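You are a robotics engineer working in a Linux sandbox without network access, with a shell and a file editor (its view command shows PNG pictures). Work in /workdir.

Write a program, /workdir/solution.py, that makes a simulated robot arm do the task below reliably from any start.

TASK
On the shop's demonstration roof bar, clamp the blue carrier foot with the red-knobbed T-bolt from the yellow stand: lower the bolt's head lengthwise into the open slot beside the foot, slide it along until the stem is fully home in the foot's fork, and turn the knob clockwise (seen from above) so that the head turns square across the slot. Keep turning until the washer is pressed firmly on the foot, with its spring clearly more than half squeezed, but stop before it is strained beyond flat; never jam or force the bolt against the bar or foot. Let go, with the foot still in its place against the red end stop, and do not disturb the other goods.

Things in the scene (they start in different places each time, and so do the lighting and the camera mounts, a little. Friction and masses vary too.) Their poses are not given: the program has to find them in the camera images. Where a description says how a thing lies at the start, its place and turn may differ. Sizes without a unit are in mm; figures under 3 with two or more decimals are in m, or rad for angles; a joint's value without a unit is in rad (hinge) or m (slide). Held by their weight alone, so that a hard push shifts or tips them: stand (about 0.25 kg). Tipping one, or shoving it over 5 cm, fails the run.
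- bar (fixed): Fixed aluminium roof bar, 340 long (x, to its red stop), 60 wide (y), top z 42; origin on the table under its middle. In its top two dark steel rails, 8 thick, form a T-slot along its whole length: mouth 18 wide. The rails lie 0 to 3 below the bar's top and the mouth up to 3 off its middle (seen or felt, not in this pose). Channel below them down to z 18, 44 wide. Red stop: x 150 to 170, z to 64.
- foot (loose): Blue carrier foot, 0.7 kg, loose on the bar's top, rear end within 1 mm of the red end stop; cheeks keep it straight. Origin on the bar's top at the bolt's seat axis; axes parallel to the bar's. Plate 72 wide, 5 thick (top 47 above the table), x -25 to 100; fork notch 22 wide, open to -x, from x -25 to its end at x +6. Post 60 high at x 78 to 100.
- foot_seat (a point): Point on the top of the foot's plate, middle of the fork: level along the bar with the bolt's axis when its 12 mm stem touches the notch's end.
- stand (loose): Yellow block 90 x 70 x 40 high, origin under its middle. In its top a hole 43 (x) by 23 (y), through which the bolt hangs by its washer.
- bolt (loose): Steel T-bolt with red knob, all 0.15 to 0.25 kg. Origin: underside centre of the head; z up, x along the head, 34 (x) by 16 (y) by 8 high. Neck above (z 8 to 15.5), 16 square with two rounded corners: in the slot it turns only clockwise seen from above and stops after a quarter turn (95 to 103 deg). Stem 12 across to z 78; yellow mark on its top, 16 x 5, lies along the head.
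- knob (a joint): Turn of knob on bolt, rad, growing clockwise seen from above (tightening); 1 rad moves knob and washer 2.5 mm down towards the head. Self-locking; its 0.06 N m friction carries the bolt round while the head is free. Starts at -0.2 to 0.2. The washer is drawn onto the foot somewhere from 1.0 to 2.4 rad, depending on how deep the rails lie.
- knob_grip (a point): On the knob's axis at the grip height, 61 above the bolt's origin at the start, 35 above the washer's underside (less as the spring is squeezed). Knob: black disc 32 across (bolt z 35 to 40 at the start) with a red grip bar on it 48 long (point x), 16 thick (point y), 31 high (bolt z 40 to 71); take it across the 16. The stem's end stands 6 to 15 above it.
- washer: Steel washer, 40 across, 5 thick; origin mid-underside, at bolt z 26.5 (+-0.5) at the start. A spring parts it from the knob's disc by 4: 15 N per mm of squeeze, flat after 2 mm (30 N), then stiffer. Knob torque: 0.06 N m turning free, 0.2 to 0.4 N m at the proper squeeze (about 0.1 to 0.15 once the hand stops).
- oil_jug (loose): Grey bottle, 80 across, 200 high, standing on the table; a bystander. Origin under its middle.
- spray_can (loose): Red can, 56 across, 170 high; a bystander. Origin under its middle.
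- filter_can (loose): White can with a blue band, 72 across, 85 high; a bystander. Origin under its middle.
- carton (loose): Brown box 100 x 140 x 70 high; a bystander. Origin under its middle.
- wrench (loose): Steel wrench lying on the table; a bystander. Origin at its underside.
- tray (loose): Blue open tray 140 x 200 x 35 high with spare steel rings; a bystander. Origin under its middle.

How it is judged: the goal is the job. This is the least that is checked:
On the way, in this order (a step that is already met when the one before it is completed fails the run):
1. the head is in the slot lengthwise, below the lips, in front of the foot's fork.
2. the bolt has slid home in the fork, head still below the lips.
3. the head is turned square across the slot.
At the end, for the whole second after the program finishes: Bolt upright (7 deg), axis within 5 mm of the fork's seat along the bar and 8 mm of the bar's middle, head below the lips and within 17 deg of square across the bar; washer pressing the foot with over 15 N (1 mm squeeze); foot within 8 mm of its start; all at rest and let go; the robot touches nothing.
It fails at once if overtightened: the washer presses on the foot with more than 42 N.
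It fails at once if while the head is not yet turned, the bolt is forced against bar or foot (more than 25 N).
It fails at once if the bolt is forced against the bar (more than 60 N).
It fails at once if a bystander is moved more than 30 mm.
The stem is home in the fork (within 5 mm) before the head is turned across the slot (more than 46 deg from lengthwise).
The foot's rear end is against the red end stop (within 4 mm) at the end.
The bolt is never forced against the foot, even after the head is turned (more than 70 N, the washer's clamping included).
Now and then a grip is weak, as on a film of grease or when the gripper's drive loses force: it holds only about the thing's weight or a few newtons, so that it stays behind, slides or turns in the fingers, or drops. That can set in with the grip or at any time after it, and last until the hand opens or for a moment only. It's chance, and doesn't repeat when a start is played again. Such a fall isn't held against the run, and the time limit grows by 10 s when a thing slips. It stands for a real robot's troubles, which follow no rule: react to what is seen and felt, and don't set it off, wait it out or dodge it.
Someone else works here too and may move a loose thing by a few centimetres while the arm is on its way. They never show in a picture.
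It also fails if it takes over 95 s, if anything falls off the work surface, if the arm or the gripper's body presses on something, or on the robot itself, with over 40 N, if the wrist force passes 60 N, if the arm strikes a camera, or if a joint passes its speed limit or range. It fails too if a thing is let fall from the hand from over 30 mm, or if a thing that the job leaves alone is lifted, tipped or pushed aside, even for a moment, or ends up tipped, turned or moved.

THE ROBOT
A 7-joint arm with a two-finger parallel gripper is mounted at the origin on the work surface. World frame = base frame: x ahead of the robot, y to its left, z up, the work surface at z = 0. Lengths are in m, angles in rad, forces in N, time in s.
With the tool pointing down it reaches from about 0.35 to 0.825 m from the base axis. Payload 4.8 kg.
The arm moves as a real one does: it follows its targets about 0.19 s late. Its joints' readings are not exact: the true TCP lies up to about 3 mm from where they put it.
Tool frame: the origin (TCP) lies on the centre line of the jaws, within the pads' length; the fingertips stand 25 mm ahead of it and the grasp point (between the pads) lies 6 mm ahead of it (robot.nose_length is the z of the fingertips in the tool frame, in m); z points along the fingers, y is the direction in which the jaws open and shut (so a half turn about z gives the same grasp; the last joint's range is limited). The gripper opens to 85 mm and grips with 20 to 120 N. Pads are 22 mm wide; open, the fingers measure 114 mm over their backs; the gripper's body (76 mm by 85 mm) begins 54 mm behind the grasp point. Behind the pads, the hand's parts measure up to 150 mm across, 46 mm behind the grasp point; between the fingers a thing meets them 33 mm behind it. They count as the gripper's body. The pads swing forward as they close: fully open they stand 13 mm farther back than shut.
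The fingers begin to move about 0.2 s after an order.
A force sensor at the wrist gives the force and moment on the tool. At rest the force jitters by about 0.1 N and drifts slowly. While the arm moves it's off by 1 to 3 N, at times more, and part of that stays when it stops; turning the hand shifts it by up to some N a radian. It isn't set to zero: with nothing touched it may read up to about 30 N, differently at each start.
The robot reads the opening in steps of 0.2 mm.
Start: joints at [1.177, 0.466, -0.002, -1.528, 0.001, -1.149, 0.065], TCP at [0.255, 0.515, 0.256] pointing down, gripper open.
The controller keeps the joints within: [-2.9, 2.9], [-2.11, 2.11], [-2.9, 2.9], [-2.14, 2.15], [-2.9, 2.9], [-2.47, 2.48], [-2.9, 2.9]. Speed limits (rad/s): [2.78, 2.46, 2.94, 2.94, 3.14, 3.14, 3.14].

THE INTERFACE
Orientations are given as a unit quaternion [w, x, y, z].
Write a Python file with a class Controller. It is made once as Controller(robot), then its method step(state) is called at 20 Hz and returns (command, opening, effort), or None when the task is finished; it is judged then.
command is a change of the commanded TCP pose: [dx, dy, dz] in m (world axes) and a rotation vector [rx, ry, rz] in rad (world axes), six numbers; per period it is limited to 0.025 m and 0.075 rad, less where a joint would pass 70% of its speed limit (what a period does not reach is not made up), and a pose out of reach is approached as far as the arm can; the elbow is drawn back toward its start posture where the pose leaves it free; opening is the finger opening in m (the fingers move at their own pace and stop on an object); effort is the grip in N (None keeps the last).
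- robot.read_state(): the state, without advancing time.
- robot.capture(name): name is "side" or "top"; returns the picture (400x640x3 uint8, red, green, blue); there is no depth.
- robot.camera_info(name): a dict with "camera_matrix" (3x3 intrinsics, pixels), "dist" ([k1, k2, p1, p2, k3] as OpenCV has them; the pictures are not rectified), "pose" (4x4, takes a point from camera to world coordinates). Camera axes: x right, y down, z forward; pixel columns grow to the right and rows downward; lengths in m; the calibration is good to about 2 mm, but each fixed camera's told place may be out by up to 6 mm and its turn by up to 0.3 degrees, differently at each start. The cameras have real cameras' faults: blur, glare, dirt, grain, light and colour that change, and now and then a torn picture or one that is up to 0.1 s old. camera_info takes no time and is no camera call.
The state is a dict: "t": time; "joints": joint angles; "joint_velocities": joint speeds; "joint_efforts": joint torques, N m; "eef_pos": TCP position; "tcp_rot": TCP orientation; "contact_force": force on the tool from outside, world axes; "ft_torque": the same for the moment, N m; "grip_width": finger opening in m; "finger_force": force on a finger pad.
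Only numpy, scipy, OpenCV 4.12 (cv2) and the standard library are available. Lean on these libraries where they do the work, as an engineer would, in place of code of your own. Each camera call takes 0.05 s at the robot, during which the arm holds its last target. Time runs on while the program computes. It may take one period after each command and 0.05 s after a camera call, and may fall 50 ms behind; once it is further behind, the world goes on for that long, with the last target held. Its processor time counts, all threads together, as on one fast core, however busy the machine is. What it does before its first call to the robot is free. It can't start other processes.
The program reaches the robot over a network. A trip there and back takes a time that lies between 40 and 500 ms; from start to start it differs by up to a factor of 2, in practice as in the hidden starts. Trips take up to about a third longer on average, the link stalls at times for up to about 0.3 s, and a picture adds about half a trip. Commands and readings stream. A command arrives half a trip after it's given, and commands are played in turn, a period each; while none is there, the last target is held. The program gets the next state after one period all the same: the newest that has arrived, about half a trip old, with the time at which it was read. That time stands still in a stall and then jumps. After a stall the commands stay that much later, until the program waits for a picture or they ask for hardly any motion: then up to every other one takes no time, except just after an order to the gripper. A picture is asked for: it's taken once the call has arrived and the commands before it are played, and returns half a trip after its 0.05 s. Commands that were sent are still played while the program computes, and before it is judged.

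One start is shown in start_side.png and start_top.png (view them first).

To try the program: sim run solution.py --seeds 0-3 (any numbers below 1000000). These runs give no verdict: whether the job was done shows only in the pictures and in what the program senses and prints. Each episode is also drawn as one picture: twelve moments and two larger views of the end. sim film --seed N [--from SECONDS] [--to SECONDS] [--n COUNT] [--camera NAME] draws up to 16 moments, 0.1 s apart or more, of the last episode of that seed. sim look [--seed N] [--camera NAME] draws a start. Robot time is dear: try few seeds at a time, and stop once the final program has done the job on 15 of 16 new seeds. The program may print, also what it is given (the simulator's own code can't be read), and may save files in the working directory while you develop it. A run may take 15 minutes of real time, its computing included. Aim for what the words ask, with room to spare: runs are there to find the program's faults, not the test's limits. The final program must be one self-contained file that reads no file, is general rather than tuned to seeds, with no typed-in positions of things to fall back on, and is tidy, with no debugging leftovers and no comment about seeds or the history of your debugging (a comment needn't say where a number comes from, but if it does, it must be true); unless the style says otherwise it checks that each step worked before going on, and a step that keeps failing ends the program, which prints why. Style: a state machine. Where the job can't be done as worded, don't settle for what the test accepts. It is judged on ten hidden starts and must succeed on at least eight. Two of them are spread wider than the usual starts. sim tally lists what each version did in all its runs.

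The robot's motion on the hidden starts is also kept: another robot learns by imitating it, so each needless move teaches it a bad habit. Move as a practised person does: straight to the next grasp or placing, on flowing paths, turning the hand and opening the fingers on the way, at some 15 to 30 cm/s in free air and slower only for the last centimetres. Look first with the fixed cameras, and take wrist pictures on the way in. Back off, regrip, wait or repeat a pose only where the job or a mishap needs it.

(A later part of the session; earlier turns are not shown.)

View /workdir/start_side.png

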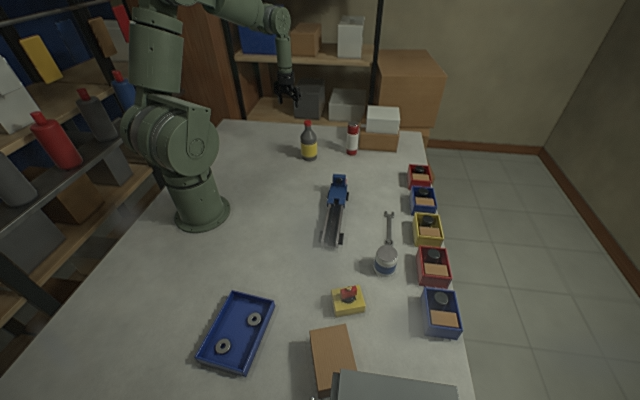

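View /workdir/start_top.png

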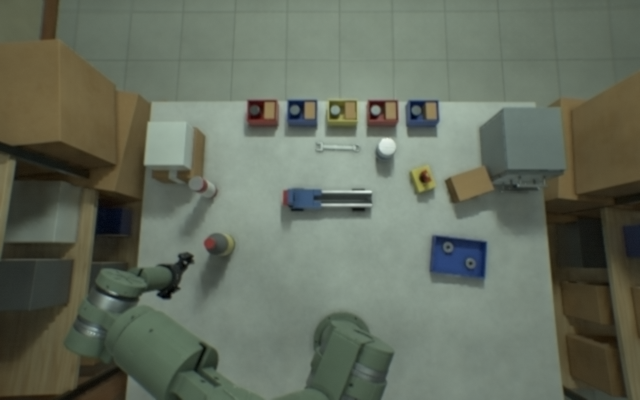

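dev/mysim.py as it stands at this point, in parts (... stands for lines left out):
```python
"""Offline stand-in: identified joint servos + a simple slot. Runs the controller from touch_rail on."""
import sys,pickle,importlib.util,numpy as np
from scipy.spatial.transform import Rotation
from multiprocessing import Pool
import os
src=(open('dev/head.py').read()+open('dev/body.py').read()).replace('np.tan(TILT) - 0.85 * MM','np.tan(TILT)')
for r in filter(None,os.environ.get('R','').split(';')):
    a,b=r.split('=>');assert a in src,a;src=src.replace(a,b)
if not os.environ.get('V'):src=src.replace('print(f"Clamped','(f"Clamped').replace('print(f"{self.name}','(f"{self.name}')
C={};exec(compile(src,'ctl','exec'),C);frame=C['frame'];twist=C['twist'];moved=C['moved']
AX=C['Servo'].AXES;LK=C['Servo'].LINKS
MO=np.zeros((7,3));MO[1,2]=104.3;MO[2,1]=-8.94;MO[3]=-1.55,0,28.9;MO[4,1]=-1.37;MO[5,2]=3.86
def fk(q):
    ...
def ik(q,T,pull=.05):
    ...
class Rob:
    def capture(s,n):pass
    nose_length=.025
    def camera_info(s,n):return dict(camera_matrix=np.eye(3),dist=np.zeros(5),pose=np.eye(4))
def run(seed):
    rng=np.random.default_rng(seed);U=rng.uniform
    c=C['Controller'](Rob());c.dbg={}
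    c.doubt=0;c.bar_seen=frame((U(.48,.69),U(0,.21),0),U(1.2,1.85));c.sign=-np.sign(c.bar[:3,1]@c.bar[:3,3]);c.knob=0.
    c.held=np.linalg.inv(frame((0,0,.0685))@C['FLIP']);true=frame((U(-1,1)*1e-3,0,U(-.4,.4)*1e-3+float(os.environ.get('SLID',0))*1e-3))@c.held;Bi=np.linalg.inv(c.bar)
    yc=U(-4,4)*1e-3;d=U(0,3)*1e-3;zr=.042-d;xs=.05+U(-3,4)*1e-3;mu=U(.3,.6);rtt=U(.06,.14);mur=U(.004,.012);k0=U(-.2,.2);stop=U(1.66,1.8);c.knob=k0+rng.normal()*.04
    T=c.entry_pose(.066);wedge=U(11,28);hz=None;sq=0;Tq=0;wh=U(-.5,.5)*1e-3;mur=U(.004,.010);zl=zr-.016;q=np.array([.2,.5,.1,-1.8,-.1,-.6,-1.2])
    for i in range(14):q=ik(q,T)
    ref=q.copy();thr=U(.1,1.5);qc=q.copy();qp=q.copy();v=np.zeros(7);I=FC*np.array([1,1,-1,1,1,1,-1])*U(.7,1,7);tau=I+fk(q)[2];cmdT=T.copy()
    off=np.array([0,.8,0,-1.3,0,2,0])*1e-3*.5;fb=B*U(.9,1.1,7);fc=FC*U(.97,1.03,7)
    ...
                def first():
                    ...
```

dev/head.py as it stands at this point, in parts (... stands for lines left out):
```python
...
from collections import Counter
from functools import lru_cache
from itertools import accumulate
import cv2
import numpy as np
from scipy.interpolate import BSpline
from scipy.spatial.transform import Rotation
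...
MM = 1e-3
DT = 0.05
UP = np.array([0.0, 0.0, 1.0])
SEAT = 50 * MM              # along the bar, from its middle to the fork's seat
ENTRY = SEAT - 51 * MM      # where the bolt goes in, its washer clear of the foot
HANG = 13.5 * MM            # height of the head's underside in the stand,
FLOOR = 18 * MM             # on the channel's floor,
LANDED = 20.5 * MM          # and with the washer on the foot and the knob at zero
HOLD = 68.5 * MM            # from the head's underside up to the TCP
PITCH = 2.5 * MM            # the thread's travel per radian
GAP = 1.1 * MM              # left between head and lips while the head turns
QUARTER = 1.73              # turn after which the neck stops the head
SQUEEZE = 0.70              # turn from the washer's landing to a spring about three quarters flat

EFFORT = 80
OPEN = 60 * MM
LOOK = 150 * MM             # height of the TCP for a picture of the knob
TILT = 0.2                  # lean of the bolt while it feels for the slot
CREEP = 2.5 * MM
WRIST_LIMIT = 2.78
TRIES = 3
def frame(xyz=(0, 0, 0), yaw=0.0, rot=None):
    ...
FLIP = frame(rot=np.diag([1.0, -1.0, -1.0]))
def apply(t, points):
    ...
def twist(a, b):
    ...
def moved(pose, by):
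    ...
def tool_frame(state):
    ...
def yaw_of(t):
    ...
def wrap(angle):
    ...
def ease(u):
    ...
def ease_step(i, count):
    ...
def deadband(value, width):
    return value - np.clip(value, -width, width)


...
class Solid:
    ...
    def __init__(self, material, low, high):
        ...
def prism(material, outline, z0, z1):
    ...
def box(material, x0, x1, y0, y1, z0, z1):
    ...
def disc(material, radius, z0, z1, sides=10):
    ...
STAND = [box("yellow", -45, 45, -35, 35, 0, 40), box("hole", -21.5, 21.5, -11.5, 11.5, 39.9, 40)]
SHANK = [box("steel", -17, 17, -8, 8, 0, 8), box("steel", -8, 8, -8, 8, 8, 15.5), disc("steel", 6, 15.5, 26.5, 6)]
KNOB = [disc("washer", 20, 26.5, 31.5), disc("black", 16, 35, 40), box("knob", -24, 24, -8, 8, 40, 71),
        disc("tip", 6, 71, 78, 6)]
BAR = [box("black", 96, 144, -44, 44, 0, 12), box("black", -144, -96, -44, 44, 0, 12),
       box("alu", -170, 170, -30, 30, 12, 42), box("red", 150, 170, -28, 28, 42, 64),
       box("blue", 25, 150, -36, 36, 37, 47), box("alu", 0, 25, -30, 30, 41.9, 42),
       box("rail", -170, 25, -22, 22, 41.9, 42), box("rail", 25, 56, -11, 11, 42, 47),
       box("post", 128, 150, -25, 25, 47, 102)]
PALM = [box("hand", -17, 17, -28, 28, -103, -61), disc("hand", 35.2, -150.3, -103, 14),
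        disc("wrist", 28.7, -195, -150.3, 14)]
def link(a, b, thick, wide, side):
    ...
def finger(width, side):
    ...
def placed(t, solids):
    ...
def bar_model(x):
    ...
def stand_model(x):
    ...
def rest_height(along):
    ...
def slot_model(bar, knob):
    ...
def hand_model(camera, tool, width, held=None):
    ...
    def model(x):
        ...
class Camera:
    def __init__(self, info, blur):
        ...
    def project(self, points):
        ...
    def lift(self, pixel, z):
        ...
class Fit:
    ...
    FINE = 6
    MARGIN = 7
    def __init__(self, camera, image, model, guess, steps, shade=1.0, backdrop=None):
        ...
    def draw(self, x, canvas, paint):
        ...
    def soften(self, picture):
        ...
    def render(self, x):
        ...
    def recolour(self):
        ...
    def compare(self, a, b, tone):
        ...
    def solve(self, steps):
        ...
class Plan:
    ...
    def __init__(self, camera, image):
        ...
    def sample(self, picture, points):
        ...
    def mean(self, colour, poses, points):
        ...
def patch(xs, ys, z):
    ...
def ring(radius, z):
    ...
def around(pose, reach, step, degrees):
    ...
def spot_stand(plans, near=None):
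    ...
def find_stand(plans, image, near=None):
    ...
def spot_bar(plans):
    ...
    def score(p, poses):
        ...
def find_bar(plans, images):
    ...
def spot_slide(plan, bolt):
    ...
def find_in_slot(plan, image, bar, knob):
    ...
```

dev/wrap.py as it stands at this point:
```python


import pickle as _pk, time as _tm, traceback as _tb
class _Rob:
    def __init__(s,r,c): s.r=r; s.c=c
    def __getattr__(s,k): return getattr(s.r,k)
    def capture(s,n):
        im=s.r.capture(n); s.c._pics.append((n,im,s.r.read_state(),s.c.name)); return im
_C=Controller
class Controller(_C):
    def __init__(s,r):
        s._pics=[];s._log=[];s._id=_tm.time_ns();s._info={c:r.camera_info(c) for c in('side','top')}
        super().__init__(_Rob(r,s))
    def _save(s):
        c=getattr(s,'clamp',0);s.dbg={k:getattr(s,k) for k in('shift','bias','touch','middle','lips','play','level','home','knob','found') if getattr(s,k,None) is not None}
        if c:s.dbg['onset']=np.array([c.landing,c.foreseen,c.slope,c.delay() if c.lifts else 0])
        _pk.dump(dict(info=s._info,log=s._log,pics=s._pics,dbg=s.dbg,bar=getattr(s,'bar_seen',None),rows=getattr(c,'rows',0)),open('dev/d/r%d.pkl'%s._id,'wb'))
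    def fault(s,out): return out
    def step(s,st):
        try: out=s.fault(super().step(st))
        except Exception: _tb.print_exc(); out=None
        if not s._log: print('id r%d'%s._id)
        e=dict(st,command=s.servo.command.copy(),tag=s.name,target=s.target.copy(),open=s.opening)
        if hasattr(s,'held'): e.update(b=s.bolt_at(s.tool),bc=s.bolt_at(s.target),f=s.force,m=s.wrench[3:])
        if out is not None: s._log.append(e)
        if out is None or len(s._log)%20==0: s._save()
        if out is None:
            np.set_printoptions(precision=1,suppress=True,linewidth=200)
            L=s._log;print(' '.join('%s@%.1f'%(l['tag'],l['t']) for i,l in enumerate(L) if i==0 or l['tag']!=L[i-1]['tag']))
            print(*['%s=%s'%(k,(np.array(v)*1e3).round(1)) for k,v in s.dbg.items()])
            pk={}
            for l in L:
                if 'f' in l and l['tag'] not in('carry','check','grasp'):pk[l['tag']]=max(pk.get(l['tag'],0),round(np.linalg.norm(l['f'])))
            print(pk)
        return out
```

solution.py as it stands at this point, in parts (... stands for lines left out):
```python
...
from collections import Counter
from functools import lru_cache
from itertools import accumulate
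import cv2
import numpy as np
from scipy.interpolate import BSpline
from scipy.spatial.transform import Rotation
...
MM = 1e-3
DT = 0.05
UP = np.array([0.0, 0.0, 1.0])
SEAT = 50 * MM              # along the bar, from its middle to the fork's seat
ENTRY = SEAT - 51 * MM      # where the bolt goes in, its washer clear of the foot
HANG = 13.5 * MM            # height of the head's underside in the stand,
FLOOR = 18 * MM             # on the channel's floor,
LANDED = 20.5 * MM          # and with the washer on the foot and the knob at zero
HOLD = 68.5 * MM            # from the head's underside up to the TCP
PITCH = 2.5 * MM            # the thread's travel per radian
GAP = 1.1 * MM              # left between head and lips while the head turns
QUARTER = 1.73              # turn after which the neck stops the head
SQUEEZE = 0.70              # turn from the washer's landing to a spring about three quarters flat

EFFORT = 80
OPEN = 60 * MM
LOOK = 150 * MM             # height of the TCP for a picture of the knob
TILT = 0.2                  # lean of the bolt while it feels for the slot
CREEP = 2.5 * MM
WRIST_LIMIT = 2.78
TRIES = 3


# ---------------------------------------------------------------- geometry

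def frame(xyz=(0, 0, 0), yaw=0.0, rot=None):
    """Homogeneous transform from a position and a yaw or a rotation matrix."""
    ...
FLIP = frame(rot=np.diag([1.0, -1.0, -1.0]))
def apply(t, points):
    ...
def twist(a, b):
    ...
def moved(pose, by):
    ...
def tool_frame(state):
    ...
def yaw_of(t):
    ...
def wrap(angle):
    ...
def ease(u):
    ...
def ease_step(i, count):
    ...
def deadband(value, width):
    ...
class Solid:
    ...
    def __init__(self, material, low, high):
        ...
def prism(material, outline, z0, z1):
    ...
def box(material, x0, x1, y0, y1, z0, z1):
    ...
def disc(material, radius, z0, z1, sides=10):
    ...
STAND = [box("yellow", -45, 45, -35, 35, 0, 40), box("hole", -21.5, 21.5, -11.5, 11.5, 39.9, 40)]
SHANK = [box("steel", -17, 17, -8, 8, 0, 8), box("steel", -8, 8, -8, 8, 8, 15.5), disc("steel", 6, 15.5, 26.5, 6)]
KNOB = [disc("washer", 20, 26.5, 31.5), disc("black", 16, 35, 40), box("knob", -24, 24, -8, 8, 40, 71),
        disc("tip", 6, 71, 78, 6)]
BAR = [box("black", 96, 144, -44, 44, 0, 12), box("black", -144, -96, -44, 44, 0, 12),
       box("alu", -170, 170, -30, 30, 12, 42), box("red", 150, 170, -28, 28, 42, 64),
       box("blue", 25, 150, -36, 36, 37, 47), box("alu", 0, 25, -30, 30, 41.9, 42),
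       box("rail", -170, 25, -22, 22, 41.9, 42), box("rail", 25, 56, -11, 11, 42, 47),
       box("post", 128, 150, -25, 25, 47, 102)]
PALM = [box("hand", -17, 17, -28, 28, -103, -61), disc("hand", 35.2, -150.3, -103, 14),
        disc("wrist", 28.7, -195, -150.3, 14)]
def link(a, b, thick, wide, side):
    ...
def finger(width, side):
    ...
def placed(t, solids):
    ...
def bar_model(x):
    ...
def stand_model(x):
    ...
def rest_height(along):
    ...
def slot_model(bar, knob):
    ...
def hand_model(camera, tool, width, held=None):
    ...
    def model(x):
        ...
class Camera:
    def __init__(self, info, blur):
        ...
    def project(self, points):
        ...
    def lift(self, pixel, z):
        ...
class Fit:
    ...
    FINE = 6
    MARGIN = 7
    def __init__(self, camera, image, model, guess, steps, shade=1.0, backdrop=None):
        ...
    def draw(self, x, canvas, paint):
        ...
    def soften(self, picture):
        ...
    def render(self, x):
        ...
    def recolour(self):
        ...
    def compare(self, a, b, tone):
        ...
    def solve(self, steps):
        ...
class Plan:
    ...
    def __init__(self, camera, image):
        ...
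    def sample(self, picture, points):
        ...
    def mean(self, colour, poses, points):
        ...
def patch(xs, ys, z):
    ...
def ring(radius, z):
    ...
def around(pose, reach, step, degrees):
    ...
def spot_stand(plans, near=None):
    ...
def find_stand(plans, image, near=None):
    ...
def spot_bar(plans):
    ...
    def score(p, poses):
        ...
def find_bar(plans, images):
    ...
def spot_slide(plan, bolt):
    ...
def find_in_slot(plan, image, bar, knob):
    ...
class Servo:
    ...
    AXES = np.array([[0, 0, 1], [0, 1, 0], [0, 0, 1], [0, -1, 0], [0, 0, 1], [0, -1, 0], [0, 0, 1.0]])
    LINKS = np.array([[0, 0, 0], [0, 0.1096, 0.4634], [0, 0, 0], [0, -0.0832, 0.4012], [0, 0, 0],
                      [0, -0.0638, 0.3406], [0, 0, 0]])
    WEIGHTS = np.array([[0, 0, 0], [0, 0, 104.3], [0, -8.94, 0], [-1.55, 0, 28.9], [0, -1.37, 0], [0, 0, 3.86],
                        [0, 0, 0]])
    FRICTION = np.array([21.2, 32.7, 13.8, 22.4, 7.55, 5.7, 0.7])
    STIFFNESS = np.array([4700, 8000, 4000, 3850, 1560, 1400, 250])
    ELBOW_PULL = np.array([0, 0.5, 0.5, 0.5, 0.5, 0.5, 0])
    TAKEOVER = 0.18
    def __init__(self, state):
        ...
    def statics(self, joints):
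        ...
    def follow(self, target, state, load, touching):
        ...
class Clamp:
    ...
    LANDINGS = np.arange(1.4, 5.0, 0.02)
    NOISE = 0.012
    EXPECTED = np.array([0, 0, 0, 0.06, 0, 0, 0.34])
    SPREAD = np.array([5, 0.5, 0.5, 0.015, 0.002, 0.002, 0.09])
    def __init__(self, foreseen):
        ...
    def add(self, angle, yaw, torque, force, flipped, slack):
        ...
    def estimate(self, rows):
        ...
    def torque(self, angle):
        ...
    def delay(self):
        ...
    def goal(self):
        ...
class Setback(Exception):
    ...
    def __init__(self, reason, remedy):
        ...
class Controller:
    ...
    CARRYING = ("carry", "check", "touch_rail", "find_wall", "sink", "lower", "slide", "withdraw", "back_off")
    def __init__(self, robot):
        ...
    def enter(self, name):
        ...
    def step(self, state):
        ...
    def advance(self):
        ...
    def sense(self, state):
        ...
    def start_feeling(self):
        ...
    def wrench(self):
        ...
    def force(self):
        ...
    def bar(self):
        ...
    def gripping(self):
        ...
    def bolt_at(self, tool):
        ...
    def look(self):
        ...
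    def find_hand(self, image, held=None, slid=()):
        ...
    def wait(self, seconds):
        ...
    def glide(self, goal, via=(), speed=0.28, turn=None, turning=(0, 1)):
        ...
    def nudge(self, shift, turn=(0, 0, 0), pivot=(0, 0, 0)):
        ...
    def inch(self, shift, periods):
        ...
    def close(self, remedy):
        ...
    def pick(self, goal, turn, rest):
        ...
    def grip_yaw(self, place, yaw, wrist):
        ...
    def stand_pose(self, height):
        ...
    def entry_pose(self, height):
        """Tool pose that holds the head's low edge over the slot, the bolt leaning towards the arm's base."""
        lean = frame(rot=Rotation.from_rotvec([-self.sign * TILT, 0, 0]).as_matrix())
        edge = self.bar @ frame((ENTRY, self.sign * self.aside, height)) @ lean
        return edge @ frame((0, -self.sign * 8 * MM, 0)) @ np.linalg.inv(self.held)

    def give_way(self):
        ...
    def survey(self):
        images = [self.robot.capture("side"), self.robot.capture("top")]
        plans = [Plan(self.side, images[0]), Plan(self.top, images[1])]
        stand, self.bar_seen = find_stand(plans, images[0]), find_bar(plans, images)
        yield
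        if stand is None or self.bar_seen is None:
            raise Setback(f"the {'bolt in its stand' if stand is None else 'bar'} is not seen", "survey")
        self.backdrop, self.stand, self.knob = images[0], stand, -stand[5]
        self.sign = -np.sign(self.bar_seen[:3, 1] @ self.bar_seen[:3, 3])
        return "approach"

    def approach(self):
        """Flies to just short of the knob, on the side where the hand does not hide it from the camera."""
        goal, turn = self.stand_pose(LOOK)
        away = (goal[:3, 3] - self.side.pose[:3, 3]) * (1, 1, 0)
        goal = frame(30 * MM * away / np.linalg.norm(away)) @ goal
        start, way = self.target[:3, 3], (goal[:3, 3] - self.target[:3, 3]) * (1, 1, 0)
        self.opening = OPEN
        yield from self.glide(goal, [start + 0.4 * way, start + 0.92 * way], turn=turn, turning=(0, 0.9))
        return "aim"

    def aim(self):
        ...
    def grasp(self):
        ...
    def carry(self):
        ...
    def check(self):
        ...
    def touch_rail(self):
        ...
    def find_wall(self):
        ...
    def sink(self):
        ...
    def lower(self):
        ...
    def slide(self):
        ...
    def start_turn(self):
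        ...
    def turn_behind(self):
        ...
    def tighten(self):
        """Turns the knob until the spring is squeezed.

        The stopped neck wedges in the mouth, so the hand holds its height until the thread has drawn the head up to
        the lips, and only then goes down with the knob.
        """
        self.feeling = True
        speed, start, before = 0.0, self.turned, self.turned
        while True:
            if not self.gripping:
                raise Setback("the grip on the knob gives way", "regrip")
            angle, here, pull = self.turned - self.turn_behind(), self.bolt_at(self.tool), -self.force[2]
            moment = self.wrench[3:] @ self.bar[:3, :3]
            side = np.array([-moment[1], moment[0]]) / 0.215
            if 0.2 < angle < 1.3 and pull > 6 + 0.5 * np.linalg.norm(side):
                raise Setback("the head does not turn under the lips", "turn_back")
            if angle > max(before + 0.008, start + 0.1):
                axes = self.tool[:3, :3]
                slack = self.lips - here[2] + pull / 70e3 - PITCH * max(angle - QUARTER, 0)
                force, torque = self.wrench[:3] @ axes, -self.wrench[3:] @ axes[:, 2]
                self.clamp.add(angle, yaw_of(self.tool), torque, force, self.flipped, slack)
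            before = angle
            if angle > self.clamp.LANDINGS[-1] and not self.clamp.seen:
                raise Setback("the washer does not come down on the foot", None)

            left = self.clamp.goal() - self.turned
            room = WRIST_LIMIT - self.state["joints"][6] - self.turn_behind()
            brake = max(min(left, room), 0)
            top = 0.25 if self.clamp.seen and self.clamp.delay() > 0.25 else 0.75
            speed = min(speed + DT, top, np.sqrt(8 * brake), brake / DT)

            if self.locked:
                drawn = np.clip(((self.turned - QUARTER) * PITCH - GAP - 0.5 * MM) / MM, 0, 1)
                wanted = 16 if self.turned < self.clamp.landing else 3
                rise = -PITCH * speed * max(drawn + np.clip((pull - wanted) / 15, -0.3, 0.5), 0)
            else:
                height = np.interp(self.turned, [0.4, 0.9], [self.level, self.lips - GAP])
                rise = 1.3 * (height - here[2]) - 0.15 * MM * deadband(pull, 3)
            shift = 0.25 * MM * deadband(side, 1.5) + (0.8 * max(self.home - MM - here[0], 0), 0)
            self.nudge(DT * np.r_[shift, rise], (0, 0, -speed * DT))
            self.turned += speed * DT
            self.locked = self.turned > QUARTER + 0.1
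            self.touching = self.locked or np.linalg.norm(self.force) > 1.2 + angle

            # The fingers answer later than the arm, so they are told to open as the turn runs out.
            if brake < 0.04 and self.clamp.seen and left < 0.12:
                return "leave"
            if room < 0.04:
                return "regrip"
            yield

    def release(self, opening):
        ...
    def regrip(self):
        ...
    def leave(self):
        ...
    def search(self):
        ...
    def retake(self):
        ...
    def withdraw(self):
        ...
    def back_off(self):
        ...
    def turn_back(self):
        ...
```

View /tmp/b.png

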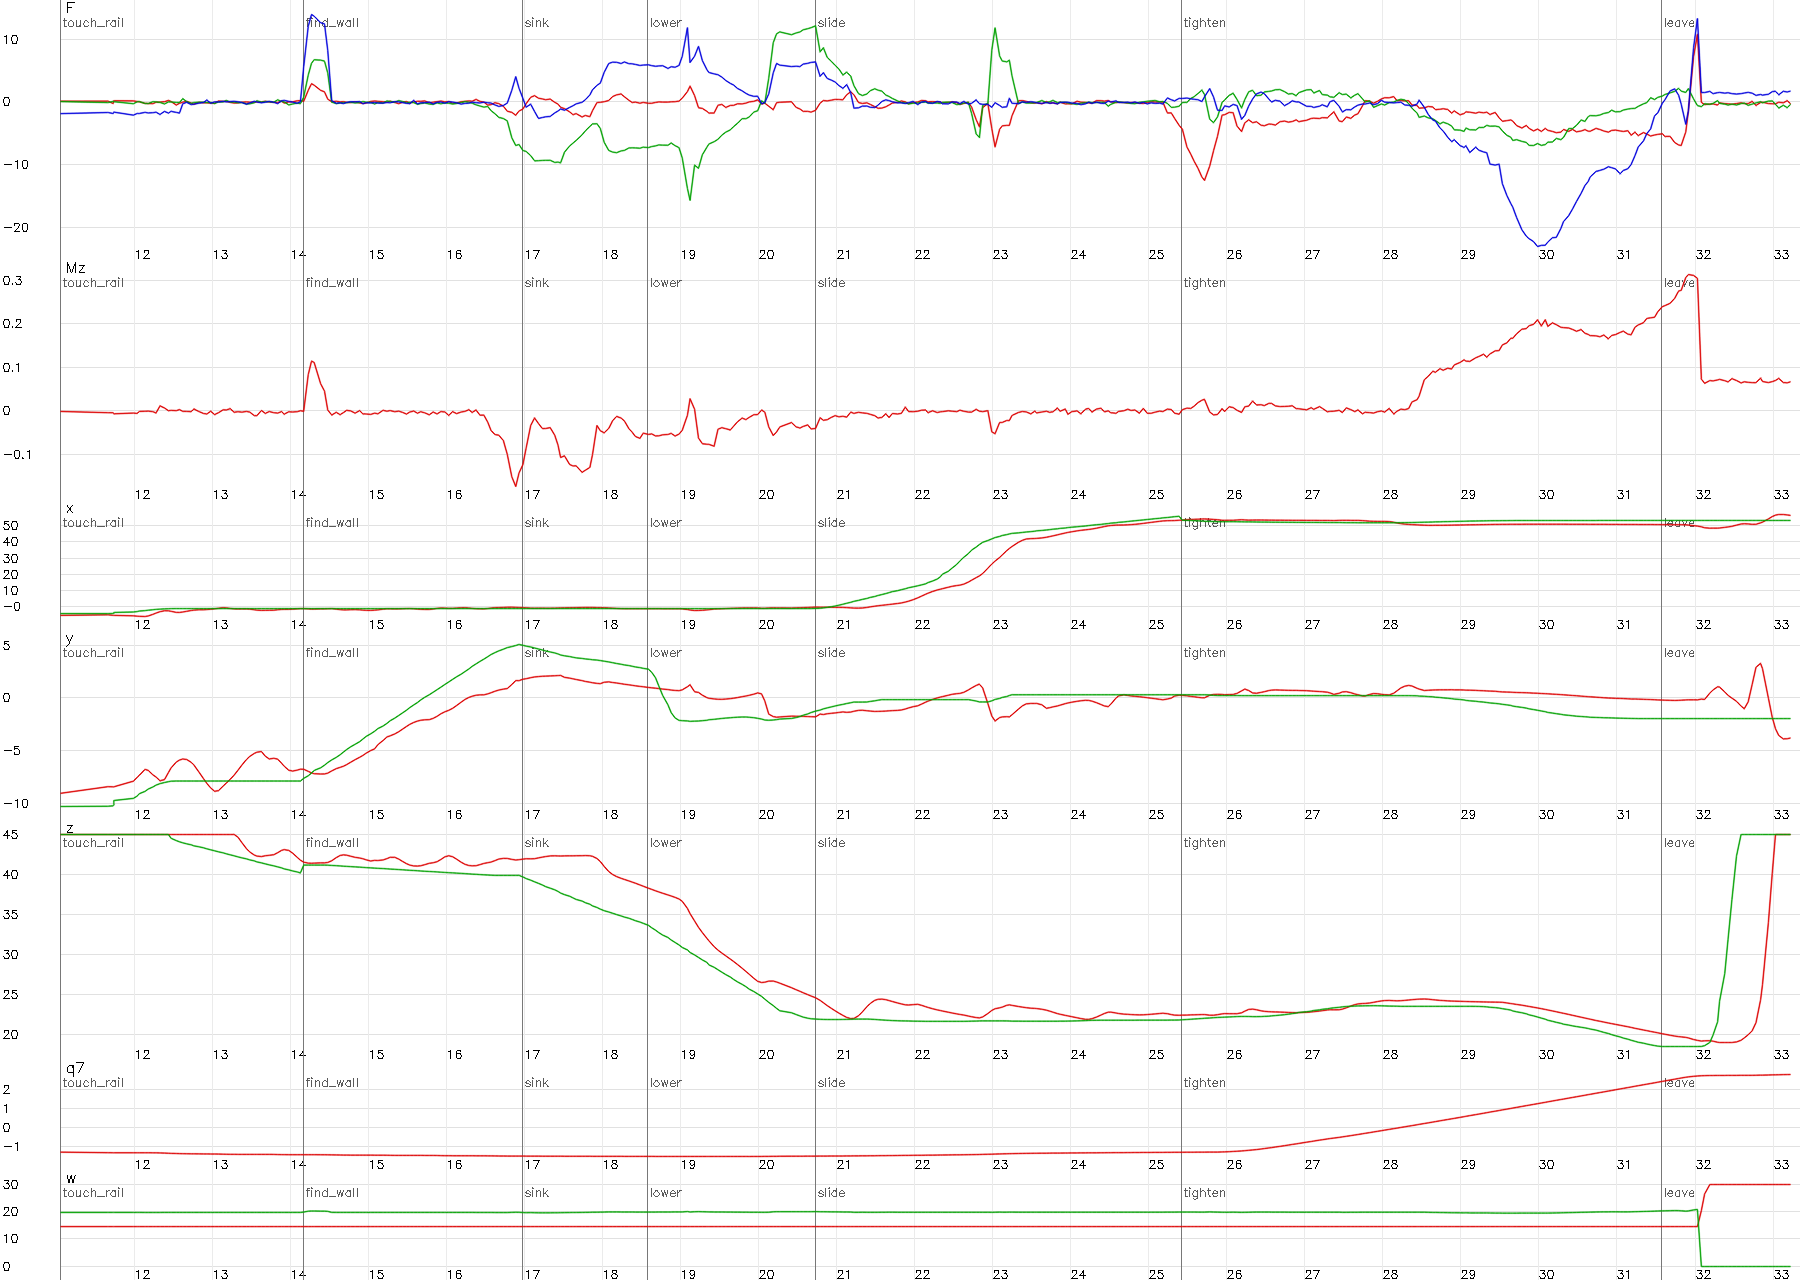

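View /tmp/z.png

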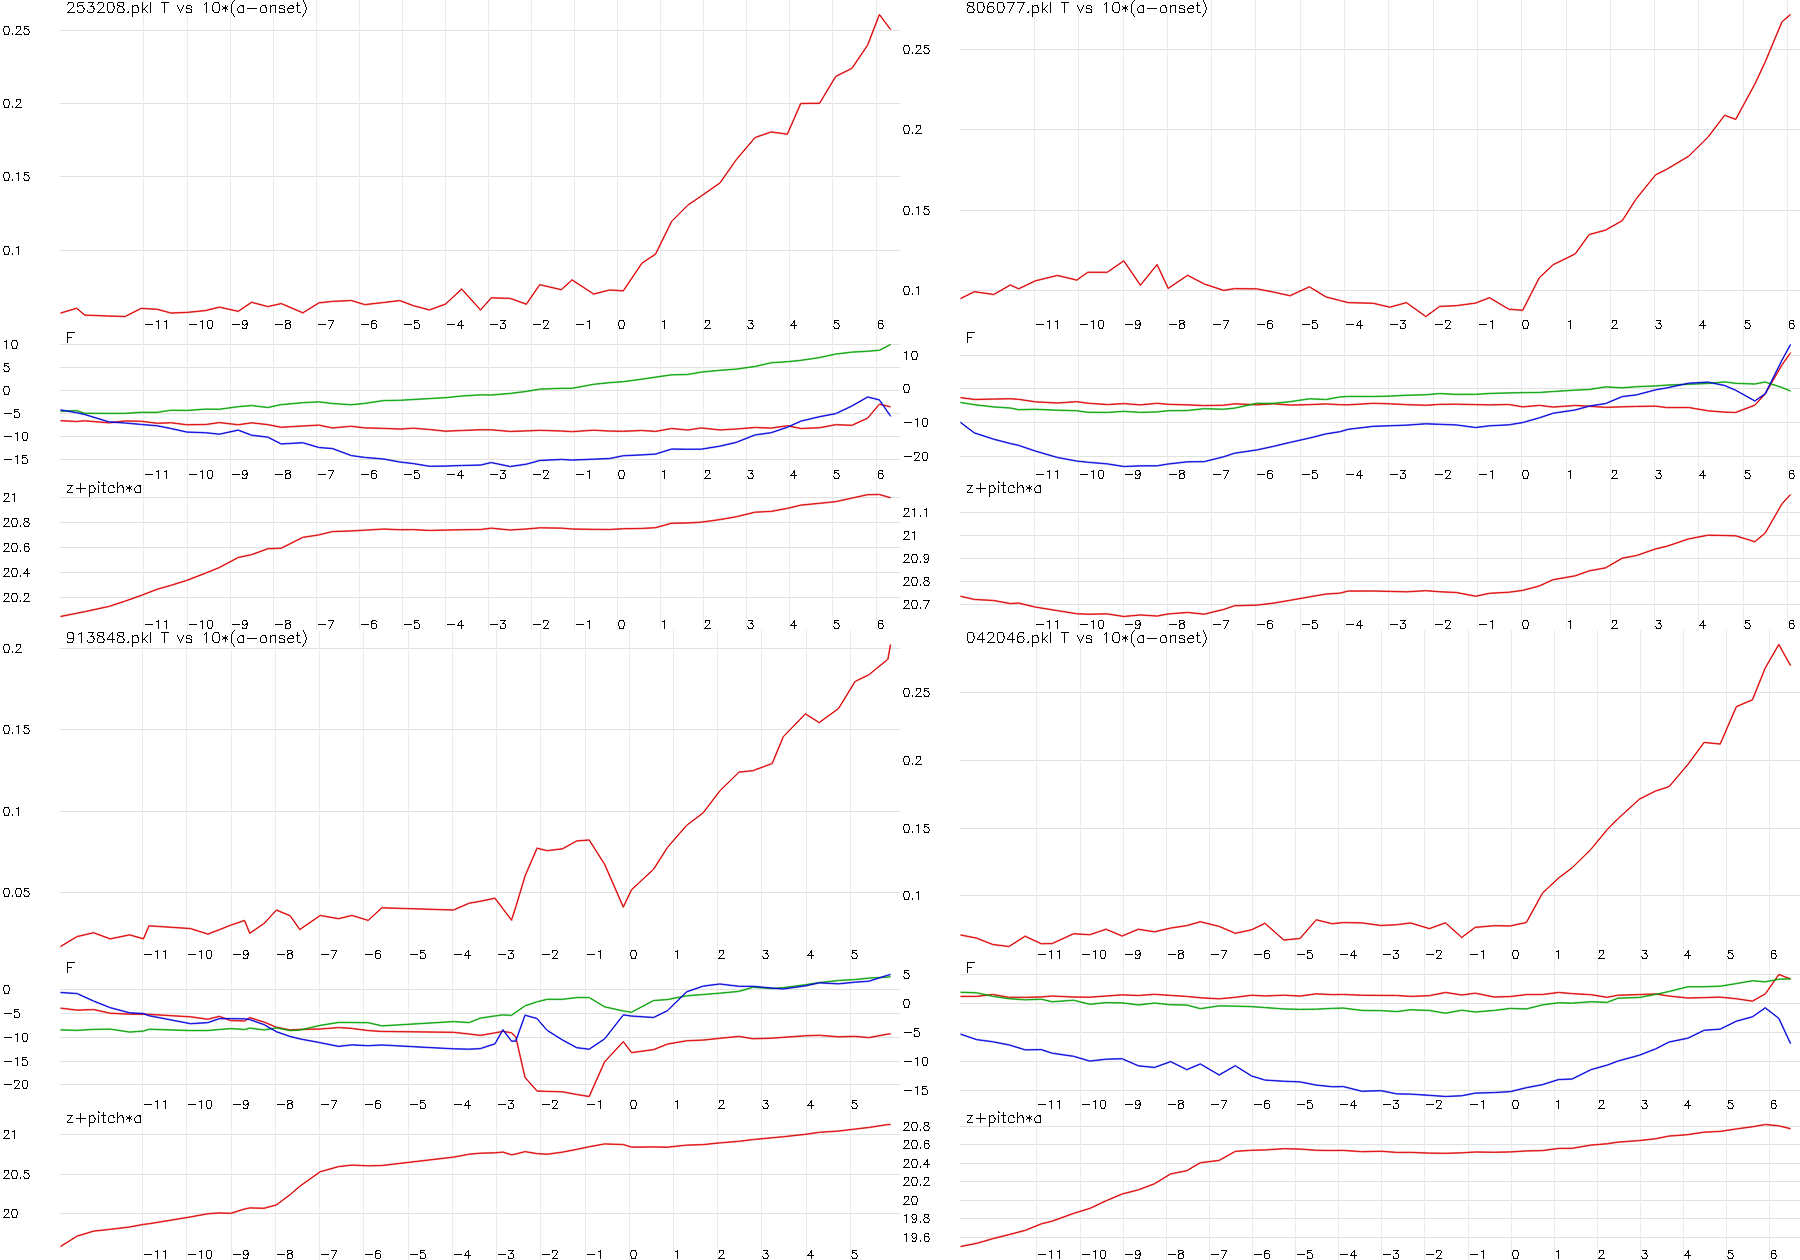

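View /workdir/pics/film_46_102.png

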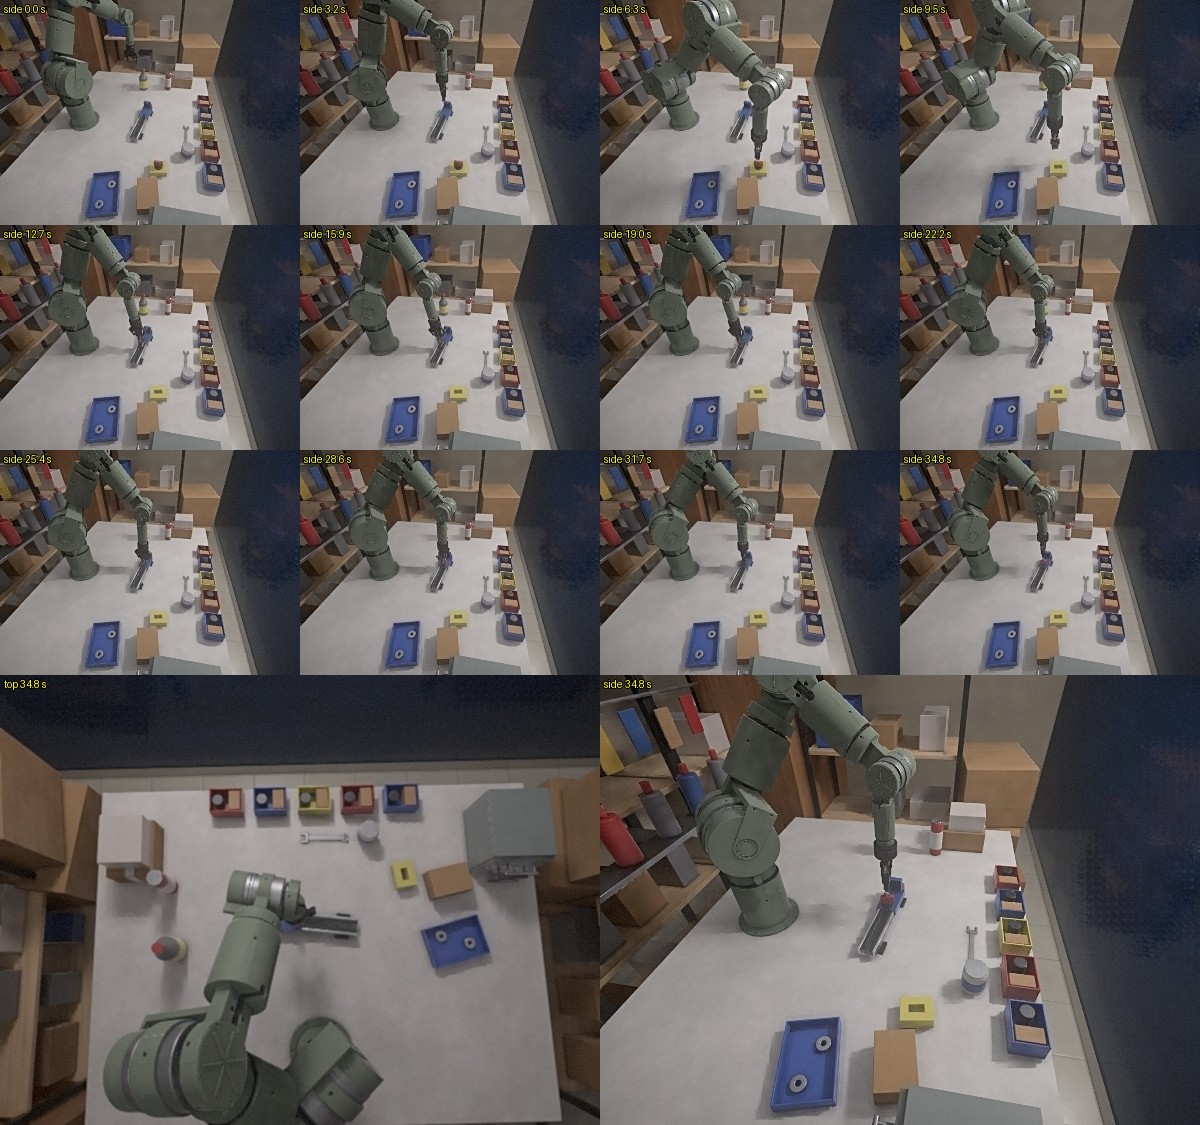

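```bash
cd /workdir; export OMP_NUM_THREADS=1; python3 - <<'E'
import pickle,glob,numpy as np
np.set_printoptions(precision=2,suppress=True,linewidth=220)
for fn in sorted(glob.glob('dev/d/r*.pkl'))[-4:]:
    d=pickle.load(open(fn,'rb'));L=d['log'];print(d['bar'][:2,3],np.arctan2(d['bar'][1,0],d['bar'][0,0]))
    for i,l in enumerate(L):
        if l['tag']!=L[i-1]['tag'] and l['tag'] in('carry','touch_rail','sink','slide','leave'):print('  ',l['tag'],np.array(l['joints']),np.array(l['eef_pos']))
E
```

```text
[0.51 0.19] 1.7916932481526124
   carry [-0.01  0.65 -0.15 -1.77  0.13 -0.73  0.18] [ 0.52 -0.1   0.08]
   touch_rail [ 0.32  0.43  0.12 -1.98 -0.18 -0.54 -1.33] [0.52 0.18 0.14]
   sink [ 0.51  0.53 -0.11 -1.94  0.03 -0.48 -1.51] [0.51 0.18 0.11]
   slide [ 0.43  0.64 -0.05 -1.71  0.04 -0.78 -1.54] [0.53 0.18 0.09]
   leave [ 0.74  0.81 -0.41 -1.56  0.39 -0.86  1.76] [0.52 0.23 0.09]
[0.44 0.01] 1.4506945844276702
   carry [-0.43  0.85  0.01 -1.33 -0.01 -0.96 -0.44] [ 0.6  -0.32  0.08]
   touch_rail [ 0.44  0.37 -0.31 -2.13  0.13 -0.46 -1.25] [0.44 0.02 0.14]
   sink [ 0.57  0.48 -0.45 -2.13  0.38 -0.4  -1.46] [0.42 0.03 0.11]
   slide [ 0.42  0.59 -0.36 -1.93  0.32 -0.68 -1.46] [0.44 0.03 0.09]
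   leave [ 0.67  0.73 -0.59 -1.83  0.57 -0.76  2.44] [0.44 0.08 0.09]
[0.53 0.06] 1.829055985752045
   carry [-0.19  0.69 -0.09 -1.68  0.08 -0.78 -0.95] [ 0.54 -0.18  0.08]
   touch_rail [ 0.1   0.41  0.1  -2.   -0.04 -0.54 -1.81] [0.53 0.06 0.14]
   sink [ 0.26  0.49 -0.09 -1.98  0.14 -0.47 -1.97] [0.52 0.06 0.11]
   slide [ 0.25  0.62 -0.08 -1.77  0.07 -0.75 -1.89] [0.53 0.07 0.09]
   leave [ 0.58  0.76 -0.43 -1.66  0.4  -0.81  1.3 ] [0.52 0.12 0.09]
[0.57 0.06] 1.4130224620323562
   carry [-0.25  0.63 -0.16 -1.82  0.15 -0.7  -0.12] [ 0.46 -0.22  0.08]
   touch_rail [ 0.17  0.48  0.08 -1.9  -0.2  -0.58 -0.9 ] [0.57 0.07 0.14]
   sink [ 0.33  0.57 -0.12 -1.87 -0.03 -0.52 -1.03] [0.56 0.08 0.11]
   slide [ 0.2   0.68 -0.02 -1.65  0.02 -0.82 -1.12] [0.58 0.07 0.09]
   leave [ 0.5   0.84 -0.38 -1.47  0.36 -0.91  2.38] [0.59 0.12 0.09]
```

```bash
cd /workdir; export OMP_NUM_THREADS=1; python3 - <<'E'
s=open('dev/mysim.py').read()
s=s.replace("frame((U(.48,.69),U(0,.21),0),U(1.2,1.85));c.sign=-np.sign(","frame((U(*eval(os.environ.get('X','.48,.69'))),U(0,.21),0),U(1.2,1.85));c.sign=-float(os.environ.get('SG',1))*np.sign(")
open('dev/mysim.py','w').write(s)
s=open('dev/body.py').read()
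s=s.replace("            shift = 0.25 * MM * deadband(side, 1.5) + (0.8 * max(self.home - MM - here[0], 0), 0)\n","            shift = 0.25 * MM * deadband(side + (2.5, 0), (2.5, 1.5)) + (0.8 * max(self.home - MM - here[0], 0), 0)\n")
s=s.replace("np.clip(value, -width, width)","np.clip(value, -width, width)")
open('dev/body.py','w').write(s)
s=open('dev/head.py').read()
s=s.replace("np.clip(value, -width, width)","np.clip(value, np.negative(width), width)").replace("SQUEEZE = 0.70","SQUEEZE = 0.73")
open('dev/head.py','w').write(s)
E
X=.40,.48 SG=-1 python3 dev/mysim.py 0-63 none q; X=.40,.48 SG=1 python3 dev/mysim.py 0-63 none q; SG=-1 python3 dev/mysim.py 0-63 none q;  python3 dev/mysim.py 0-63 none q; X=.68,.76 python3 dev/mysim.py 0-63 none q; R='here[0] - 0.7 * MM=>here[0] - 0.2 * MM' python3 dev/mysim.py 0-63 none q
```

```text
None 
  sb 0 gap [0.7 1.  1.4] peak [14.8 16.4 17.7] z [0.2 0.9] [-0.8 -0.6] p2 [25. 30. 37.] fw 29 sq [1.52 1.77 1.94] x -1.3 t 20.4 {'find_wall': 1, 'sink': 12, 'lower': 6}
None 
  sb 0 gap [0.7 1.  1.3] peak [15.  18.5 20.2] z [-0.1  0.5] [-0.7  1.9] p2 [24. 31. 38.] fw 28 sq [1.53 1.78 1.85] x -1.2 t 20.3 {'find_wall': 11, 'lower': 8}
None 
  sb 0 gap [0.9 1.1 1.5] peak [14.7 18.1 21.3] z [-0.4  0.3] [-0.4  0.8] p2 [21. 33. 40.] fw 29 sq [1.54 1.77 1.93] x -1.6 t 20.6 {'find_wall': 5, 'sink': 11, 'lower': 3}
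None 
  sb 0 gap [0.7 1.  1.6] peak [12.3 14.6 16. ] z [-0.1  0.5] [-0.3  1.1] p2 [22. 31. 36.] fw 29 sq [1.55 1.76 1.93] x -0.8 t 20.5 {'find_wall': 7, 'lower': 6, 'sink': 6}
None 
  sb 0 gap [0.7 1.  1.6] peak [12.1 15.2 17.5] z [-1.1  0.3] [-0.1  0.6] p2 [23. 30. 40.] fw 29 sq [1.55 1.76 1.91] x -0.5 t 20.7 {'lower': 7, 'find_wall': 10, 'slide': 1, 'sink': 1}
here[0] - 0.7 * MM=>here[0] - 0.2 * MM 
  sb 0 gap [0.8 1.  1.6] peak [12.3 14.6 16. ] z [-0.1  0.5] [-0.3  1.1] p2 [22. 32. 36.] fw 29 sq [1.55 1.76 1.94] x -0.4 t 20.5 {'find_wall': 7, 'lower': 6, 'sink': 6}
```

```bash
cd /workdir; export OMP_NUM_THREADS=1; python3 - <<'E'
s=open('dev/body.py').read()
def rep(a,b):
    global s
    assert a in s,a
    s=s.replace(a,b)
rep("""        self.sign = -np.sign(self.bar_seen[:3, 1] @ self.bar_seen[:3, 3])
""","""
        # The bolt will lean towards the arm's base, unless that would fold the elbow to its limit.
        outward = np.sign(self.bar_seen[:3, 1] @ self.bar_seen[:3, 3])
        self.sign = outward if np.linalg.norm(self.bar_seen[:2, 3]) < FOLDED else -outward
""")
rep("the bolt leaning towards the arm's base.\"\"\"","the bolt leaning across it.\"\"\"")
rep("""        yield from self.glide(goal, [start + 0.4 * way, start + 0.92 * way], turn=turn, turning=(0, 0.9))
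""","""        halfway = start + 0.45 * way
        halfway[:2] *= max(1, FOLDED / np.linalg.norm(halfway[:2]))
        yield from self.glide(goal, [halfway, start + 0.92 * way], turn=turn, turning=(0, 0.9))
""")
rep("here[0] - 0.7 * MM","here[0] - 0.3 * MM")
open('dev/body.py','w').write(s)
s=open('dev/head.py').read()
rep("WRIST_LIMIT = 2.78\n","FOLDED = 0.49               # nearer to the base than this, the elbow has little room left\nWRIST_LIMIT = 2.78\n")
open('dev/head.py','w').write(s)
s=open('dev/wrap.py').read()
rep("        if not s._log: print('id","        if out is None and s.name=='leave': s.robot.capture('side')\n        if not s._log: print('id")
open('dev/wrap.py','w').write(s)
E
sh dev/mk; grep -n "FOLDED\|SQUEEZE =\|side + (2.5" solution.py; sim run dev/run.py --seeds 102,104-106
```

```text
33:SQUEEZE = 0.73              # turn from the washer's landing to a spring about three quarters flat
40:FOLDED = 0.49               # nearer to the base than this, the elbow has little room left
779:        self.sign = outward if np.linalg.norm(self.bar_seen[:2, 3]) < FOLDED else -outward
790:        halfway[:2] *= max(1, FOLDED / np.linalg.norm(halfway[:2]))
967:            shift = 0.25 * MM * deadband(side + (2.5, 0), (2.5, 1.5)) + (0.8 * max(self.home - MM - here[0], 0), 0)
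seed 102: ran (40.41 s, 0.72 s of it while the program computed)
  peaks (forces smoothed over 0.04 s; joint_speed as a share of its limit): {'wrist_N': 15.91, 'joint_speed': 0.41}
  printed:
    id r1799226140555892716
    Clamped +3.9 mm from where the seat was seen. The washer landed after 3.70 rad (foreseen 3.21); the turn ended after 4.43 rad at 0.27 N m.
    survey@0.0 approach@0.7 aim@4.7 grasp@5.6 carry@8.1 check@10.5 touch_rail@11.2 find_wall@14.9 sink@17.4 lower@18.9 slide@21.1 tighten@25.7 regrip@31.9 tighten@36.7 leave@37.1
    shift=[ -0.5 -12.2   0. ] bias=[-0.5  0.2 -0.8] touch=[-0.5  7.6 40.7] middle=2.1 lips=24.5 play=3.7 level=22.7 home=53.9 knob=132.2 onset=[3701.4 3210.1  294.1    0. ]
    {'touch_rail': 2, 'find_wall': 12, 'sink': 16, 'lower': 13, 'slide': 5, 'tighten': 15, 'regrip': 18, 'leave': 15}
seed 104: ran (39.41 s, 0.72 s of it while the program computed)
  peaks (forces smoothed over 0.04 s; joint_speed as a share of its limit): {'wrist_N': 20.42, 'joint_speed': 0.41}
  printed:
    id r1799226140544385919
    Clamped +6.1 mm from where the seat was seen. The washer landed after 3.64 rad (foreseen 3.52); the turn ended after 4.37 rad at 0.32 N m.
    survey@0.0 approach@0.7 aim@4.3 grasp@4.9 carry@7.3 check@9.7 touch_rail@10.3 find_wall@13.2 sink@15.6 lower@17.3 slide@19.6 tighten@24.8 regrip@30.5 tighten@35.2 leave@36.1
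    shift=[-6.1 -2.7  0. ] bias=[-0.5  0.2 -0.7] touch=[-0.5 -8.  41.7] middle=0.1 lips=25.1 play=4.5 level=22.9 home=56.1 knob=37.2 onset=[3639.2 3521.7  350.7    0. ]
    {'touch_rail': 2, 'find_wall': 9, 'sink': 13, 'lower': 10, 'slide': 14, 'tighten': 19, 'regrip': 16, 'leave': 15}
seed 105: ran (41.01 s, 0.59 s of it while the program computed)
  peaks (forces smoothed over 0.04 s; joint_speed as a share of its limit): {'wrist_N': 23.62, 'joint_speed': 0.42}
  printed:
    id r1799226140544015743
    Clamped +5.0 mm from where the seat was seen. The washer landed after 3.71 rad (foreseen 3.60); the turn ended after 4.44 rad at 0.30 N m.
    survey@0.0 approach@0.7 aim@4.6 grasp@5.4 carry@7.7 check@10.7 touch_rail@11.1 find_wall@14.4 sink@16.8 lower@19.0 slide@21.3 tighten@26.5 regrip@32.1 tighten@36.9 leave@37.8
    shift=[-1.4 -8.8  0. ] bias=[-0.5  0.2 -1. ] touch=[-0.6 -8.1 41.4] middle=-2.8 lips=25.3 play=4.7 level=23.1 home=55.0 knob=60.9 onset=[3710.  3595.3  336.9    0. ]
    {'touch_rail': 3, 'find_wall': 12, 'sink': 18, 'lower': 10, 'slide': 4, 'tighten': 16, 'regrip': 21, 'leave': 9}
seed 106: ran (40.84 s, 0.66 s of it while the program computed)
  peaks (forces smoothed over 0.04 s; joint_speed as a share of its limit): {'wrist_N': 23.95, 'joint_speed': 0.42}
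  printed:
    id r1799226140545272115
    Clamped +6.1 mm from where the seat was seen. The washer landed after 3.38 rad (foreseen 3.20); the turn ended after 4.11 rad at 0.26 N m.
    survey@0.0 approach@0.8 aim@4.5 grasp@5.3 carry@7.9 check@10.7 touch_rail@11.3 find_wall@14.6 sink@17.0 lower@19.0 slide@21.1 tighten@26.3 regrip@31.9 tighten@36.7 leave@37.5
    shift=[  0.6 -12.8   0. ] bias=[-0.5  0.2 -0.9] touch=[-0.5 -8.1 41.1] middle=-0.7 lips=24.6 play=3.7 level=22.7 home=56.1 knob=165.0 onset=[3375.9 3195.4  267.5    0. ]
    {'touch_rail': 2, 'find_wall': 10, 'sink': 12, 'lower': 10, 'slide': 4, 'tighten': 15, 'regrip': 29, 'leave': 10}
seed 102 drawn, picture: /workdir/pics/film_50_102.png
seed 104 drawn, picture: /workdir/pics/film_50_104.png
seed 105 drawn, picture: /workdir/pics/film_50_105.png
seed 106 drawn, picture: /workdir/pics/film_50_106.png
4 run
```

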